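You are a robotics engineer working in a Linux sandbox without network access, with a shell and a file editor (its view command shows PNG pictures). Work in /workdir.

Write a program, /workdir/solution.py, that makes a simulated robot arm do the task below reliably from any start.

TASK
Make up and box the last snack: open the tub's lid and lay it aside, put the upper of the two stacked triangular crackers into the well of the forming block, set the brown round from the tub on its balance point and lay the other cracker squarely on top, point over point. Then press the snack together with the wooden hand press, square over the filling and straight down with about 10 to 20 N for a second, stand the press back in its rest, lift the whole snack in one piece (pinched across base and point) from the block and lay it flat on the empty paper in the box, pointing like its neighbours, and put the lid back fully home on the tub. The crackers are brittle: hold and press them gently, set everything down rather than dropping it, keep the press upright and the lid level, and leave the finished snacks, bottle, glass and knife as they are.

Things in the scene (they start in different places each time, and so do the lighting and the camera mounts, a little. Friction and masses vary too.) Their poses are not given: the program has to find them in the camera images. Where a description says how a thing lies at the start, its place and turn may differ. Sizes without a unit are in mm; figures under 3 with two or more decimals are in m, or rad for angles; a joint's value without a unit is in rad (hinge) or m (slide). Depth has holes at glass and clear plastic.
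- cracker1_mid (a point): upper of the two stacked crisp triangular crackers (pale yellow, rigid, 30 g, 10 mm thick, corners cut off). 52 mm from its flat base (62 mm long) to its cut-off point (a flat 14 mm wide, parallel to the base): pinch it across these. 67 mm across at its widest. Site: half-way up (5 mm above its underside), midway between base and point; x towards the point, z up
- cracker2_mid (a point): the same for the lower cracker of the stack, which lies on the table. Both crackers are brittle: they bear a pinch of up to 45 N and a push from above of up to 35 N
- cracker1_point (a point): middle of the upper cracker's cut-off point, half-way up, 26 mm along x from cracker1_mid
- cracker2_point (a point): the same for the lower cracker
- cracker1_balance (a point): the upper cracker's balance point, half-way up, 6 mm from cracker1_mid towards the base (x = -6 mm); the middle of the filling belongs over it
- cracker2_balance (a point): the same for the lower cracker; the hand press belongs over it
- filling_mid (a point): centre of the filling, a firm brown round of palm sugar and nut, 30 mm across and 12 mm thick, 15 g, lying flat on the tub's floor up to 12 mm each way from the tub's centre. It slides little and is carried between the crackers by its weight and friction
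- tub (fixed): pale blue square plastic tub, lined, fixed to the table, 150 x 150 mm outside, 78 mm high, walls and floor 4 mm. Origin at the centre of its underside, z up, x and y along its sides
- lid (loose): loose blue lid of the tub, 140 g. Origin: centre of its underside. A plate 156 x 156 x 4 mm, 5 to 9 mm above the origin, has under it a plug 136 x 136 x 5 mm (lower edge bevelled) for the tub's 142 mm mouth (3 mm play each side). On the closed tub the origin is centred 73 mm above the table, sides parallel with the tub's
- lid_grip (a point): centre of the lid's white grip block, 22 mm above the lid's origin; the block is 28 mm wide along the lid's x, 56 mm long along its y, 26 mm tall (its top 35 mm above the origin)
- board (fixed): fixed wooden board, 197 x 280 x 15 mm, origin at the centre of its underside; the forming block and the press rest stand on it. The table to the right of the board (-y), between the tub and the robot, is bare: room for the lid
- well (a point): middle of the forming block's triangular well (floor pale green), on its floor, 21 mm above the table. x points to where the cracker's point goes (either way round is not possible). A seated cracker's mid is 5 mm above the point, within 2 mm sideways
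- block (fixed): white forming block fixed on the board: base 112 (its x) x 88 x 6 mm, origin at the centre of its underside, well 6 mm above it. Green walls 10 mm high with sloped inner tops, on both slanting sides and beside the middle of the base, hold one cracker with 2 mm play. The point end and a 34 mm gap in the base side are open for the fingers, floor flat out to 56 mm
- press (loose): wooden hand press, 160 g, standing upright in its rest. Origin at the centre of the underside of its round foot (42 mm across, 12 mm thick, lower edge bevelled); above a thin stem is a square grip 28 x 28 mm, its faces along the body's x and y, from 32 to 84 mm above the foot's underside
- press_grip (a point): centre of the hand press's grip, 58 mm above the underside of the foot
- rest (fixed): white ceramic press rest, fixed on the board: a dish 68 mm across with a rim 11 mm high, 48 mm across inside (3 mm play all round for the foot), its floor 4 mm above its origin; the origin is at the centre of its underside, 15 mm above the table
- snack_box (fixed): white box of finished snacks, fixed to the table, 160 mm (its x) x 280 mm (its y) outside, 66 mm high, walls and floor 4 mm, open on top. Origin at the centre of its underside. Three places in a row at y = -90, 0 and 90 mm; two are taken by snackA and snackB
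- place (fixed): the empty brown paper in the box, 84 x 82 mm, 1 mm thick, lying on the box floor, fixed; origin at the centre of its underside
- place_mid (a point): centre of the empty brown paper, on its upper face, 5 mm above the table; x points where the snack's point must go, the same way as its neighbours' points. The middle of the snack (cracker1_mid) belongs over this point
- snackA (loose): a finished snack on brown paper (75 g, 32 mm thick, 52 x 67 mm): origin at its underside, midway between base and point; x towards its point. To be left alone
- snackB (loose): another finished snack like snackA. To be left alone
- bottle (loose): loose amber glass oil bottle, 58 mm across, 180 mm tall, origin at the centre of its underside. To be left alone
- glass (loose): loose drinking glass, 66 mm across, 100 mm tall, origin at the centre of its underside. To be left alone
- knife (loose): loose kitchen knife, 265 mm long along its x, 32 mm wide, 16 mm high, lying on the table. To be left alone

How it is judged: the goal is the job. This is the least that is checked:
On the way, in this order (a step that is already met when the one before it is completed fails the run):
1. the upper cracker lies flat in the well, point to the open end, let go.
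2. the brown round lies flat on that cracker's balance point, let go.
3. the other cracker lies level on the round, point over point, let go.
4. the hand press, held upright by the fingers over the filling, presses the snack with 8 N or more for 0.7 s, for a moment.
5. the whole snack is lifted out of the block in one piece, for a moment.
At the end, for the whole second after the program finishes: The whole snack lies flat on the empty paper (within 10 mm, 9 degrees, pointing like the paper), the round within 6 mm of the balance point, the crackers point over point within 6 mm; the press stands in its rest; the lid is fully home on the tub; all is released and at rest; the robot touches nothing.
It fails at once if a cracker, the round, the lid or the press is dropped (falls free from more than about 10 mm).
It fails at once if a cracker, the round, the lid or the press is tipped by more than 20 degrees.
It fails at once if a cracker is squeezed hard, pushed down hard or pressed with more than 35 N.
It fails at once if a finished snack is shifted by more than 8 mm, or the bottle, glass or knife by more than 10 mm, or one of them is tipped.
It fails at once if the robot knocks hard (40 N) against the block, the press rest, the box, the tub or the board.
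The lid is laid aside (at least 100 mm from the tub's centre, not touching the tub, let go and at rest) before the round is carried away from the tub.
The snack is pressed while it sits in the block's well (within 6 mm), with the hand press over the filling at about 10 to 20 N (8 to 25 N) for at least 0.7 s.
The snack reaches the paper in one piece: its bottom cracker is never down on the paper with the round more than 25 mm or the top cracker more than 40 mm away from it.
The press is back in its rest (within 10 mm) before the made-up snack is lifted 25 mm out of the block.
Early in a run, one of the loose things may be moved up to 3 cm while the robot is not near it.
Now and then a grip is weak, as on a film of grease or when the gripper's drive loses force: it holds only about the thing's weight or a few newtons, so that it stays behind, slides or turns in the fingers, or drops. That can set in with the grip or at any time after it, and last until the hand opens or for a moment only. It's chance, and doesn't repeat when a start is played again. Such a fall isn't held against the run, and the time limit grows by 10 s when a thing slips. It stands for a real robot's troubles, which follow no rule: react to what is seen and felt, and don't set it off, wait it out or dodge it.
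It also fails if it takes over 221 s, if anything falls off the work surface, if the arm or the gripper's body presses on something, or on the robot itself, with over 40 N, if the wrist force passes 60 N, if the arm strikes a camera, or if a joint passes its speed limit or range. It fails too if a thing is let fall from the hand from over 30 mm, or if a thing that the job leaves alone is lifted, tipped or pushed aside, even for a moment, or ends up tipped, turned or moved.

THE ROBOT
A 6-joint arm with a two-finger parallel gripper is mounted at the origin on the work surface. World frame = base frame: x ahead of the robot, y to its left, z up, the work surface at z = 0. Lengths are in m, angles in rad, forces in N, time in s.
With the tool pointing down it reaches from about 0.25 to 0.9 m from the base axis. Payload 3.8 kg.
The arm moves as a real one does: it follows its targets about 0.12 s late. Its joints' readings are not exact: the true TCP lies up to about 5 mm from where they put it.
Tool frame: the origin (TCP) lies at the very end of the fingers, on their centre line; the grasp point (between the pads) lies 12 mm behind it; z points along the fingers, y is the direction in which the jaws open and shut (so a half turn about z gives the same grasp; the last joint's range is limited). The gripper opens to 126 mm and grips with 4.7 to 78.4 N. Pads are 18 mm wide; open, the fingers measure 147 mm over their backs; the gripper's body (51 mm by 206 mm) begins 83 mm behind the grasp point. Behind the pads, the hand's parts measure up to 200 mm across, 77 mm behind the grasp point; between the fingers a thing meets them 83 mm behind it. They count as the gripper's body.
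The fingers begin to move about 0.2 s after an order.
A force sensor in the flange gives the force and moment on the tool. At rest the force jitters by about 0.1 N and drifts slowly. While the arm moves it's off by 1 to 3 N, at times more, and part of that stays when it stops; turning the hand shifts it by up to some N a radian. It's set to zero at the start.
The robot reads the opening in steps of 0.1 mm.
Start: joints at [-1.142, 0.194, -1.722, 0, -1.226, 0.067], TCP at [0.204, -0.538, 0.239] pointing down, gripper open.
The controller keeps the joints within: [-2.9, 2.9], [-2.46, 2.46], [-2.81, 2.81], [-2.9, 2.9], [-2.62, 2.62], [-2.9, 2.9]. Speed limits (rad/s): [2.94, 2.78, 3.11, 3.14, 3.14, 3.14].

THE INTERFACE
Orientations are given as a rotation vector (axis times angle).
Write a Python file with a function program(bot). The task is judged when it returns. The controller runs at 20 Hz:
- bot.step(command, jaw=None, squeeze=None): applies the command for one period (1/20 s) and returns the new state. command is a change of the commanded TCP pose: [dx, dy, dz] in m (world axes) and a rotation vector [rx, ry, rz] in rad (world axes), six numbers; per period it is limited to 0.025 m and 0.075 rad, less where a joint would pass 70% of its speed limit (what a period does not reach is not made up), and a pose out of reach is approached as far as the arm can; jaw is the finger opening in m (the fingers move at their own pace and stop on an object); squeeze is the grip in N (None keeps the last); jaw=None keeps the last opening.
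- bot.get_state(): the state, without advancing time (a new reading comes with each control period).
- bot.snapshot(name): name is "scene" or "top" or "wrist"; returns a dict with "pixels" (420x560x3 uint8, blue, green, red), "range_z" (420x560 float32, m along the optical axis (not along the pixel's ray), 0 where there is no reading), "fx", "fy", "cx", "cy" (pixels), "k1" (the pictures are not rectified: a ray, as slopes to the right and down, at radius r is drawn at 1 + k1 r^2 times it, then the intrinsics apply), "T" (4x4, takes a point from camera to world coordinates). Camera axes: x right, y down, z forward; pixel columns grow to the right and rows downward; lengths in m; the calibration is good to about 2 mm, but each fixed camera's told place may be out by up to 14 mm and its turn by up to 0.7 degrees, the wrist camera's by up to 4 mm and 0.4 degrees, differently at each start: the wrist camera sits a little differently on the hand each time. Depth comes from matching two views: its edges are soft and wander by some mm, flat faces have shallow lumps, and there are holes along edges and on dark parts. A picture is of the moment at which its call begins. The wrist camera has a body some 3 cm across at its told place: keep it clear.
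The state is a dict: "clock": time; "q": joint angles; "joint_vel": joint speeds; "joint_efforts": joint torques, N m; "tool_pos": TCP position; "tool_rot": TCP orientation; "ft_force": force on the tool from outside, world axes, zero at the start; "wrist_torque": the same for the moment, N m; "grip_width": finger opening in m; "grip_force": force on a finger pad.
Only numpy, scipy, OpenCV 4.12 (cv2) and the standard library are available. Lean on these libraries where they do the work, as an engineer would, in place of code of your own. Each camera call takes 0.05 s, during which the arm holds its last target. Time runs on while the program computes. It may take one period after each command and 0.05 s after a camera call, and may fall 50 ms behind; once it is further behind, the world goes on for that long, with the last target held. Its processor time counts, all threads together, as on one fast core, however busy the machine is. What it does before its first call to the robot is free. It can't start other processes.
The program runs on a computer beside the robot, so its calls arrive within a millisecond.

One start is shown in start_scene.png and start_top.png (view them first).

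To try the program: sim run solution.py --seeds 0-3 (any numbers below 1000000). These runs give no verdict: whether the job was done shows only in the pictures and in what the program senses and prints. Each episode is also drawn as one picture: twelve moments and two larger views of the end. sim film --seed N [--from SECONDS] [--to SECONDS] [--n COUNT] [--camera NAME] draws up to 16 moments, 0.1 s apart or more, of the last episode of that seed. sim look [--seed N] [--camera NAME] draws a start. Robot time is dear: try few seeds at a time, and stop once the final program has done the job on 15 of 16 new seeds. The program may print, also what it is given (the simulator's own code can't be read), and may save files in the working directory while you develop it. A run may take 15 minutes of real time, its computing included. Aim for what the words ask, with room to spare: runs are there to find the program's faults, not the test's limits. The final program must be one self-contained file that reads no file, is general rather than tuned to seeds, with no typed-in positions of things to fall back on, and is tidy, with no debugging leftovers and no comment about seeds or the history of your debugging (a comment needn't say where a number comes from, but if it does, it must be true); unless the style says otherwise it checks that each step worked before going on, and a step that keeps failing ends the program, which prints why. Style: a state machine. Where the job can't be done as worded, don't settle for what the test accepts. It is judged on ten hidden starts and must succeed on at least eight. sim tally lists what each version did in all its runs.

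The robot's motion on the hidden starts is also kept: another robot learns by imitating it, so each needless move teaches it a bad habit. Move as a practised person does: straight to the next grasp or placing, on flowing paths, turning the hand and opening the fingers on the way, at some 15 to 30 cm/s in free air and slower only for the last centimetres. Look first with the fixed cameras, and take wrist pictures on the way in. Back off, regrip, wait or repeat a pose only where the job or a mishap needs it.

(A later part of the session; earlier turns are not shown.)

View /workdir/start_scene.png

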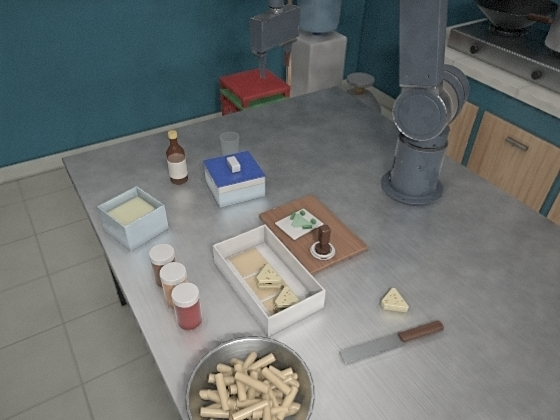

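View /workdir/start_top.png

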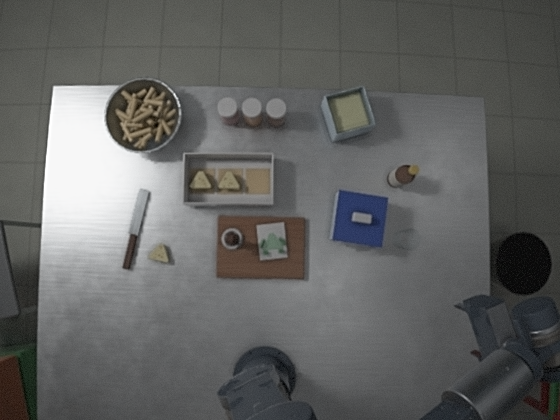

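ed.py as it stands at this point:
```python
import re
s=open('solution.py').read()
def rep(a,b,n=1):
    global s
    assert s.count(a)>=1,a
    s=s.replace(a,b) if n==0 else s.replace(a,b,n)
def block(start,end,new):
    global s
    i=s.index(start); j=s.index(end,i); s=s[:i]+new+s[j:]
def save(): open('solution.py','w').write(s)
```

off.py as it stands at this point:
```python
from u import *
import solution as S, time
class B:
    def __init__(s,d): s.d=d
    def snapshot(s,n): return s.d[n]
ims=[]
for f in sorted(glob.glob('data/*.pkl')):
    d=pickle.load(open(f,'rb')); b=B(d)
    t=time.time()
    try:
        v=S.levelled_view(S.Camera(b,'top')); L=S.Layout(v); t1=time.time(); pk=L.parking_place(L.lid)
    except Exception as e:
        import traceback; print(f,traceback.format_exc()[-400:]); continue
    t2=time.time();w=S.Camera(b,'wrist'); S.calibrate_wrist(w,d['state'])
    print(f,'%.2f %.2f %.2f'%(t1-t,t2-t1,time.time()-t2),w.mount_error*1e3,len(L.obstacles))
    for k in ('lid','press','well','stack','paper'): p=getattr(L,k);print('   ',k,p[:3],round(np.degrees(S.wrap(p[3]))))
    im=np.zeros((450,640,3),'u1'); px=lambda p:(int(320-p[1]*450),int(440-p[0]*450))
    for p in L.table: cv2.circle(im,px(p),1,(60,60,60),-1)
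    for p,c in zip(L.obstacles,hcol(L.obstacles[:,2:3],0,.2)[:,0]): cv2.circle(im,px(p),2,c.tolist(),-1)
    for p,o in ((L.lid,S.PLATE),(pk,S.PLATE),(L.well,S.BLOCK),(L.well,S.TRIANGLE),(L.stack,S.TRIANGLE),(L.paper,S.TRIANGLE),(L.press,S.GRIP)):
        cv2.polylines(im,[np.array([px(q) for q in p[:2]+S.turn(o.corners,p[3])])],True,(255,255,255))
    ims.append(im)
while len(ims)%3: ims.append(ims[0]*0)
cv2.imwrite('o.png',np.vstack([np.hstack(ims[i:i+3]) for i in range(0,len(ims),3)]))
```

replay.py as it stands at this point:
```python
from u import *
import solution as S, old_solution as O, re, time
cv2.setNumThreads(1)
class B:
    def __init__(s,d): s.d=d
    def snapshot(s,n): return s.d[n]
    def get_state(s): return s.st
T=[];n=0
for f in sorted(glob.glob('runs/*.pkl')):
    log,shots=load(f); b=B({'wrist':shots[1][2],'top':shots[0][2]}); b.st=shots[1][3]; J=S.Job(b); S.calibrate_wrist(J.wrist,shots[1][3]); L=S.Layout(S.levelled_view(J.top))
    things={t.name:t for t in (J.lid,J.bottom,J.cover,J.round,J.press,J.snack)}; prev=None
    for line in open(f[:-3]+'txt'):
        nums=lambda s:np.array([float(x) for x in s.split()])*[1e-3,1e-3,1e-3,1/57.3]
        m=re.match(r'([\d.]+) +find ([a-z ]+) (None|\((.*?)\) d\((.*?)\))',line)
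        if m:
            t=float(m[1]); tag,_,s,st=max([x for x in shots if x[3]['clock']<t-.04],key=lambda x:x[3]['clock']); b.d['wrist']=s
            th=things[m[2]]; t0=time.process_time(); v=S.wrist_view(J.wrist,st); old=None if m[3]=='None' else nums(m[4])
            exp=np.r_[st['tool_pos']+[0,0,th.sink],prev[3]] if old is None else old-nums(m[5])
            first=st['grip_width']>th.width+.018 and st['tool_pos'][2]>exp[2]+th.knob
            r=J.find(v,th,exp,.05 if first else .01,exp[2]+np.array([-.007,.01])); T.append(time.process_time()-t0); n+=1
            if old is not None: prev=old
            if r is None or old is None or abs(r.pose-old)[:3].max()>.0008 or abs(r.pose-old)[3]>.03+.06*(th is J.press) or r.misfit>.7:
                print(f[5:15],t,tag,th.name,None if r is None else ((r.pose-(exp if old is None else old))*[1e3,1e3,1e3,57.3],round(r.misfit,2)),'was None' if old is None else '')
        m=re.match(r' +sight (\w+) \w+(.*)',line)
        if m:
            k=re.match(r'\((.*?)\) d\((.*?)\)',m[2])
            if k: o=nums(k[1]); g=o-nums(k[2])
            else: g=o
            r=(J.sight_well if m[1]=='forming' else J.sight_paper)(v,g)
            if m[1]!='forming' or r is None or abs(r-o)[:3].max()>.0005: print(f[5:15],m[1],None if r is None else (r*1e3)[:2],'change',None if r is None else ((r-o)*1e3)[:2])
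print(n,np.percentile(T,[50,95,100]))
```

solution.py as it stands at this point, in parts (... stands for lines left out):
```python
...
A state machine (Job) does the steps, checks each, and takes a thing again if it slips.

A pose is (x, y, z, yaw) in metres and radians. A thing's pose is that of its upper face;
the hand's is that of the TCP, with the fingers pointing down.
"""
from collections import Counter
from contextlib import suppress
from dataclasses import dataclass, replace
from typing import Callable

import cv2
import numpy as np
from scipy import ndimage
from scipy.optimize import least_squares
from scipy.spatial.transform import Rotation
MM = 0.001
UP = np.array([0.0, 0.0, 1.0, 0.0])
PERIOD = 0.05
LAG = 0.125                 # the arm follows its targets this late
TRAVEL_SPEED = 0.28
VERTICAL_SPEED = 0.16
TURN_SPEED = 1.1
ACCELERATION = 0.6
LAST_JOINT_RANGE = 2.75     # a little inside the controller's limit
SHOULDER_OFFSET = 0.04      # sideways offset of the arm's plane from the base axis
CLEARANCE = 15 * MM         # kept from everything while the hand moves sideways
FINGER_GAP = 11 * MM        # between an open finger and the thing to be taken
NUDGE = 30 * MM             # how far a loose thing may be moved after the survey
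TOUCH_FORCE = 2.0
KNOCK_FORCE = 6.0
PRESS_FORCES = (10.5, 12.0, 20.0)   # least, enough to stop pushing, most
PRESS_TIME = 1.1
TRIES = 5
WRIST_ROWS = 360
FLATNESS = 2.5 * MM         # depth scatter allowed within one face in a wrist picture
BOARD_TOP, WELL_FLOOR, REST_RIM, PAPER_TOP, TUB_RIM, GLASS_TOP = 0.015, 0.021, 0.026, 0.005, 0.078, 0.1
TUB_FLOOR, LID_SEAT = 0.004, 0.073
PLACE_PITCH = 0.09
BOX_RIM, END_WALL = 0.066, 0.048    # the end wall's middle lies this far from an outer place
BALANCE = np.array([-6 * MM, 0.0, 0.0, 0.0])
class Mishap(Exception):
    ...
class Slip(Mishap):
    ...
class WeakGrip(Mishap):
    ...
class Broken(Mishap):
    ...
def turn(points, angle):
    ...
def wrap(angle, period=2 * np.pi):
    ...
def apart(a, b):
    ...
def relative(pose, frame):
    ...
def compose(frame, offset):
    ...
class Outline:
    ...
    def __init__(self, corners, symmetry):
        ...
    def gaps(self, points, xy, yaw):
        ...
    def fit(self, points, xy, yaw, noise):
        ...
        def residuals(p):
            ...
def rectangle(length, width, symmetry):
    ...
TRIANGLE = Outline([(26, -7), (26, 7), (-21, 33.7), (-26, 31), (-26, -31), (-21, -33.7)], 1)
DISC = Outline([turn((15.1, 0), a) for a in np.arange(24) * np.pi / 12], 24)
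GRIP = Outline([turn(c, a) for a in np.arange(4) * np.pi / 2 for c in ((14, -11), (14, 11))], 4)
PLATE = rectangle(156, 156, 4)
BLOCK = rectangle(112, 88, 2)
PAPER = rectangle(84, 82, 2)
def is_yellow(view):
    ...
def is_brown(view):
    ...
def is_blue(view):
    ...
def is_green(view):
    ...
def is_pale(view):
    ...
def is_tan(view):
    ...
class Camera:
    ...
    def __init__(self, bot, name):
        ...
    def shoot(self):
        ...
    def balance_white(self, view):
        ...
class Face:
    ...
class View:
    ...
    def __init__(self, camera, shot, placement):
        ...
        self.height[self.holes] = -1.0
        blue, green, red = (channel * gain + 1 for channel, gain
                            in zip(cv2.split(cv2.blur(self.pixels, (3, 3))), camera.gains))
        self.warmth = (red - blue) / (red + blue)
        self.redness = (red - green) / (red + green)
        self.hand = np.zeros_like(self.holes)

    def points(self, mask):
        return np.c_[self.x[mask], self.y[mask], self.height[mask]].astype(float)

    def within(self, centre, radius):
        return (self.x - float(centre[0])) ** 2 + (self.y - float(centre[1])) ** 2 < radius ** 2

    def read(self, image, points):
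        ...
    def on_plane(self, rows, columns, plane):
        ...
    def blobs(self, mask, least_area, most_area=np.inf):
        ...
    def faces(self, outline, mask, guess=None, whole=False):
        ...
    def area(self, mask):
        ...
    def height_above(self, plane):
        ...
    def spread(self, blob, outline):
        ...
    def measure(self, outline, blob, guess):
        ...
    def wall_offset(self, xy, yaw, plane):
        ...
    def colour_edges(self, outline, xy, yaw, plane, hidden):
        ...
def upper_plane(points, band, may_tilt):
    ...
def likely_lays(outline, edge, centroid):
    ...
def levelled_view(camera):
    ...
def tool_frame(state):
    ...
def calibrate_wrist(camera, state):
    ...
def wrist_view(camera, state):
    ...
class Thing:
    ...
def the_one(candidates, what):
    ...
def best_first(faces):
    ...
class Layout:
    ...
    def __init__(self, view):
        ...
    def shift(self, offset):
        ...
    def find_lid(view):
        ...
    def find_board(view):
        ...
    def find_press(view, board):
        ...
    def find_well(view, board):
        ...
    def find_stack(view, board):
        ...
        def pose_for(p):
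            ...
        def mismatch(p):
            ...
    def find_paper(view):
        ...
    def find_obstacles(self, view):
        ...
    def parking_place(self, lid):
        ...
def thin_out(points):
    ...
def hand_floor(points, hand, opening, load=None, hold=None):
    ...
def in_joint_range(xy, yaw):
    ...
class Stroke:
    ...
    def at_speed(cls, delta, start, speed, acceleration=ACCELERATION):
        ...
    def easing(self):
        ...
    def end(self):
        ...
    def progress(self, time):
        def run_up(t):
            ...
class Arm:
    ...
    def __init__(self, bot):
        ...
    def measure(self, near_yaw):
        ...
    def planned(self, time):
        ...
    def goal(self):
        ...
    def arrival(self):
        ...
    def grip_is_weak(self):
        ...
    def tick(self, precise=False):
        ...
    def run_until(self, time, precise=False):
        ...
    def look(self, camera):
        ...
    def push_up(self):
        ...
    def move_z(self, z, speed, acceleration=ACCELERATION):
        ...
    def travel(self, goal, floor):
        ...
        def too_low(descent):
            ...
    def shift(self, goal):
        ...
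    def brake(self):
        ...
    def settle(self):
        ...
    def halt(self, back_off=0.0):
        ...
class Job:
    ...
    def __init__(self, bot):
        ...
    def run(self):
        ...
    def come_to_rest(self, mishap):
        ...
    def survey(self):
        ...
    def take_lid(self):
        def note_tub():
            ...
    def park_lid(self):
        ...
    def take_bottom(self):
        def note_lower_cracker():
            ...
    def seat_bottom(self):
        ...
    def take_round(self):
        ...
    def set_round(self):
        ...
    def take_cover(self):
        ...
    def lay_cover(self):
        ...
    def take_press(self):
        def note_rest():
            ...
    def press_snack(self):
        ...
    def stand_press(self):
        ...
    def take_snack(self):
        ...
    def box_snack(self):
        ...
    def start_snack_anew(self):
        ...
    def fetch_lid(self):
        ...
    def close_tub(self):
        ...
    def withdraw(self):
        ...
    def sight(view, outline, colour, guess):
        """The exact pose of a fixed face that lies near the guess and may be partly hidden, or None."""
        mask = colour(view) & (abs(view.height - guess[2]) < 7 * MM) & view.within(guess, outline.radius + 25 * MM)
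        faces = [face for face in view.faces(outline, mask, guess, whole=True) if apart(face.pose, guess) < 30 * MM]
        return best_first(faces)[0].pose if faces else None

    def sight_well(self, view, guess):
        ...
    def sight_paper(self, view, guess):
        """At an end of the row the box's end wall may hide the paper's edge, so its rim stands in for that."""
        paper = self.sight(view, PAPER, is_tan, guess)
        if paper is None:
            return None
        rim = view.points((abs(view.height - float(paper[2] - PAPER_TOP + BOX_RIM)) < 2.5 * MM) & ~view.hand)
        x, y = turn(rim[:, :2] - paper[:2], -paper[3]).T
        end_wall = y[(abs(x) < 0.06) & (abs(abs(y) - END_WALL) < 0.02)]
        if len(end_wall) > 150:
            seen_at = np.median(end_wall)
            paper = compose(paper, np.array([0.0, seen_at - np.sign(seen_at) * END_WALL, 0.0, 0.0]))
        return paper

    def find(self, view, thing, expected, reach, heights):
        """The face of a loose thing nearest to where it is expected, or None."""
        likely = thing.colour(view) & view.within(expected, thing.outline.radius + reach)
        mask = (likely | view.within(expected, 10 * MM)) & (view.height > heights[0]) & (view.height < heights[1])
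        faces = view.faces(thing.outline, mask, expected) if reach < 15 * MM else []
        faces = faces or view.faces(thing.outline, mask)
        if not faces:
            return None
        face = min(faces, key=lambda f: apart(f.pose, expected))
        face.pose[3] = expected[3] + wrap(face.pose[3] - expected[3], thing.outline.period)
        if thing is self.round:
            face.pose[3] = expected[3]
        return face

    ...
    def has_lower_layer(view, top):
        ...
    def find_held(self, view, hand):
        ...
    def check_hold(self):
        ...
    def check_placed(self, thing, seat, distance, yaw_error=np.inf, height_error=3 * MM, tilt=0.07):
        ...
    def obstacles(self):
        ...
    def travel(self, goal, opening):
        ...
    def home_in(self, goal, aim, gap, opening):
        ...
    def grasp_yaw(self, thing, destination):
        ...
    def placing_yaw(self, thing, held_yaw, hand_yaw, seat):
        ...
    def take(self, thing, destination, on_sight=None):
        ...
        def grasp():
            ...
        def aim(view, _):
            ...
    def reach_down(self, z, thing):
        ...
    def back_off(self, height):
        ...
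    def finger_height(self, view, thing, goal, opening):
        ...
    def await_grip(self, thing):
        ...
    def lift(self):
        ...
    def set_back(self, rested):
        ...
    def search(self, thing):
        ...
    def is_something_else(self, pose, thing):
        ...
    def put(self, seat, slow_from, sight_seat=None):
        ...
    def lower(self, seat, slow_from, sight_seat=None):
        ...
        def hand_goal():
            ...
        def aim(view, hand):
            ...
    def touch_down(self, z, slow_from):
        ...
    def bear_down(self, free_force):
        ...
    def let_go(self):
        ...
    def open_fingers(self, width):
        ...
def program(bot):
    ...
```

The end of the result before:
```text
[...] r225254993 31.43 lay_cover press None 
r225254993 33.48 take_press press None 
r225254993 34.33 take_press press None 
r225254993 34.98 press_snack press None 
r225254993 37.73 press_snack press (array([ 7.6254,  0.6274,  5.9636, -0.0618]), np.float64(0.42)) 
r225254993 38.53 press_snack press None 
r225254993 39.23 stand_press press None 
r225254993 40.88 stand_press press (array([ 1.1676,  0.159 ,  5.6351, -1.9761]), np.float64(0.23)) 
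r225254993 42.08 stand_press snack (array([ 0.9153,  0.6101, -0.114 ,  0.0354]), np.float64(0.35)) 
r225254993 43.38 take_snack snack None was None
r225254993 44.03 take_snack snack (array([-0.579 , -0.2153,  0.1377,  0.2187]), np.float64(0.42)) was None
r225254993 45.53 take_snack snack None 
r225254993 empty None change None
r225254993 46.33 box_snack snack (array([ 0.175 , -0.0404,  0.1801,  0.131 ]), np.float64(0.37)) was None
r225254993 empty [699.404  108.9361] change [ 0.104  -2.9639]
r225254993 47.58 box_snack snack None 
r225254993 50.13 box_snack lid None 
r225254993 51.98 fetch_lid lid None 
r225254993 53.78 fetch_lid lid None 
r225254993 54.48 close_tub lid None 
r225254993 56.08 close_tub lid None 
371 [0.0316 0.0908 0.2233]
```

```bash
cd /workdir; sed -i "s/x\[3\]\['clock'\]<t-.04/x[3]['clock']<t+.011/" replay.py; OMP_NUM_THREADS=1 python3 replay.py | tail -70
```

```text
r225020692 empty [626.7349 233.8957] change [ 0.0349 -0.5043]
r225020692 empty None change None
r225024595 empty [654.212  192.9174] change [0.012  2.0174]
r225024595 empty [653.751  193.4785] change [-0.149  12.8785]
r225056324 empty [686.9493  17.96  ] change [ 0.1493 -0.04  ]
r225056324 empty [683.9573  18.2524] change [-0.1427 -0.1476]
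r225093553 empty [636.624  21.126] change [ 0.024 -0.174]
r225093553 empty [635.442   21.5853] change [ 0.042  -0.0147]
r225206189 24.36 set_round round (array([ 0.8902, -2.6015,  0.2738,  0.    ]), np.float64(0.39)) was None
r225206189 25.06 set_round round (array([0.3361, 0.2   , 0.2897, 0.    ]), np.float64(0.22)) was None
r225206189 26.41 set_round round (array([ 0.5463, -0.1639,  0.5922,  0.    ]), np.float64(0.26)) was None
r225206189 30.06 take_round round (array([ 0.7411, -0.3024, -0.1041,  0.    ]), np.float64(0.22)) was None
r225206189 30.71 take_round round (array([0.8634, 0.3284, 0.1128, 0.    ]), np.float64(0.31)) was None
r225206189 30.76 set_round round (array([0.4985, 0.1099, 0.1119, 0.    ]), np.float64(0.24)) was None
r225206189 31.71 set_round round (array([0.3994, 0.1523, 0.0841, 0.    ]), np.float64(0.24)) was None
r225206189 32.96 set_round round (array([ 0.6395, -0.372 ,  0.244 ,  0.    ]), np.float64(0.24)) was None
r225206189 36.61 take_round round (array([ 0.8127, -0.291 , -0.1821,  0.    ]), np.float64(0.27)) was None
r225206189 37.26 take_round round (array([0.8073, 0.1033, 0.0263, 0.    ]), np.float64(0.26)) was None
r225206189 37.31 set_round round (array([ 0.448 , -0.036 ,  0.0625,  0.    ]), np.float64(0.28)) was None
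r225206189 38.26 set_round round (array([0.3625, 0.0284, 0.0116, 0.    ]), np.float64(0.29)) was None
r225206189 39.51 set_round round (array([ 0.5814, -0.2034,  0.2556,  0.    ]), np.float64(0.26)) was None
r225206189 43.16 take_round round (array([ 0.7371,  0.1071, -0.1104,  0.    ]), np.float64(0.24)) was None
r225206189 43.81 take_round round (array([0.7818, 0.6392, 0.1289, 0.    ]), np.float64(0.23)) was None
r225206189 43.86 set_round round (array([0.3639, 0.529 , 0.1106, 0.    ]), np.float64(0.23)) was None
r225206189 44.81 set_round round (array([0.5128, 0.5366, 0.0907, 0.    ]), np.float64(0.3)) was None
r225206189 46.11 set_round round (array([0.7313, 0.5275, 0.2946, 0.    ]), np.float64(0.22)) was None
r225206189 49.76 take_round round (array([ 0.7519, -0.5385, -0.1366,  0.    ]), np.float64(0.26)) was None
r225206189 50.41 take_round round (array([0.718 , 0.34  , 0.0629, 0.    ]), np.float64(0.24)) was None
r225206189 50.46 set_round round (array([0.3299, 0.1513, 0.1266, 0.    ]), np.float64(0.28)) was None
r225206189 51.41 set_round round (array([ 0.5158, -0.0179,  0.0989,  0.    ]), np.float64(0.29)) was None
r225206189 52.71 set_round round (array([ 0.6354, -0.4371,  0.3051,  0.    ]), np.float64(0.25)) was None
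r225206851 19.77 take_round round (array([ 0.1739,  0.8907, -0.0149,  0.    ]), np.float64(0.23)) 
r225206851 empty [641.82    54.1133] change [-0.08   -0.0867]
r225206851 empty None change None
r225243966 empty [635.7381 204.2802] change [ 0.2381 -0.0198]
r225243966 empty [635.3157 204.7638] change [-0.0843 -0.1362]
r225254993 43.38 take_snack snack (array([-0.579 , -0.2153,  0.1377,  0.2187]), np.float64(0.42)) was None
r225254993 44.03 take_snack snack (array([ 0.8095, -0.1914,  0.2633, -0.2332]), np.float64(0.29)) was None
r225254993 empty [699.4035 108.938 ] change [ 0.1035 -4.962 ]
r225254993 46.33 box_snack snack (array([0.4064, 0.0978, 0.1543, 0.2938]), np.float64(0.33)) was None
r225254993 empty [699.306  112.0149] change [0.006  0.1149]
371 [0.0523 0.0858 0.1579]
```

```bash
cd /workdir; cat > e10.py <<'E'
from ed import *
rep('''        end_wall = y[(abs(x) < 0.06) & (abs(abs(y) - END_WALL) < 0.02)]
        if len(end_wall) > 150:
            seen_at = np.median(end_wall)
            paper = compose(paper, np.array([0.0, seen_at - np.sign(seen_at) * END_WALL, 0.0, 0.0]))
''','''        towards_camera = np.sign(turn(view.origin[:2] - paper[:2], -paper[3])[1])
        errors = y[abs(x) < 0.06] - towards_camera * END_WALL
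        errors = errors[abs(errors) < 0.02]
        if len(errors) > 300:
            paper = compose(paper, np.array([0.0, np.median(errors), 0.0, 0.0]))
''')
rep('''    def points(self, mask):''','''    def around(self, centre, radius):
        """The part of the picture round a point, which is quicker to work on."""
        local = (centre[:3] - self.origin) @ self.rotation
        middle = local[:2] / local[2] * self.shot["fx"] + (self.shot["cx"], self.shot["cy"])
        half = 1.2 * radius / local[2] * self.shot["fx"] + 12
        left, top = np.clip(middle - half, 0, np.array(self.depth.shape[::-1]) - 20).astype(int)
        right, bottom = np.maximum(middle + half, 20).astype(int)
        part = copy(self)
        for name, image in vars(self).items():
            if np.shape(image)[:2] == self.depth.shape:
                setattr(part, name, image[top:bottom, left:right])
        part.shot = dict(self.shot, cx=self.shot["cx"] - left, cy=self.shot["cy"] - top)
        return part

    def points(self, mask):''')
rep("from dataclasses","from copy import copy\nfrom dataclasses")
rep('''        mask = colour(view) & (abs(view.height - guess[2])''','''        view = view.around(guess, outline.radius + 25 * MM)
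        mask = colour(view) & (abs(view.height - guess[2])''')
rep('''        likely = thing.colour''','''        view = view.around(expected, thing.outline.radius + reach)
        likely = thing.colour''')
save()
E
python3 e10.py;  OMP_NUM_THREADS=1 python3 replay.py | grep -v "was None"; OMP_NUM_THREADS=1 python3 replay.py | grep -c "None was None"; python3 off.py | grep -c paper; awk 'length>120' solution.py; python3 -m pyflakes solution.py 2>&1 | head
```

```text
r225020692 empty [626.7349 233.8957] change [ 0.0349 -0.5043]
r225020692 empty None change None
r225024595 empty [654.212  192.9174] change [0.012  2.0174]
r225024595 empty [653.751  193.4785] change [-0.149  12.8785]
r225056324 empty [686.9493  17.96  ] change [ 0.1493 -0.04  ]
r225056324 empty [683.9573  18.2524] change [-0.1427 -0.1476]
r225093553 empty [636.624  21.126] change [ 0.024 -0.174]
r225093553 empty [635.442   21.5853] change [ 0.042  -0.0147]
r225206851 19.77 take_round round (array([ 0.1739,  0.8907, -0.0149,  0.    ]), np.float64(0.23)) 
r225206851 empty [641.8209  54.0855] change [-0.0791 -0.1145]
r225206851 empty None change None
r225243966 empty [635.7381 204.2802] change [ 0.2381 -0.0198]
r225243966 empty [635.3157 204.7638] change [-0.0843 -0.1362]
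r225254993 empty [699.4207 113.5367] change [ 0.1207 -0.3633]
r225254993 empty [699.306  112.0149] change [0.006  0.1149]
371 [0.0526 0.0843 0.1381]
0
8
```

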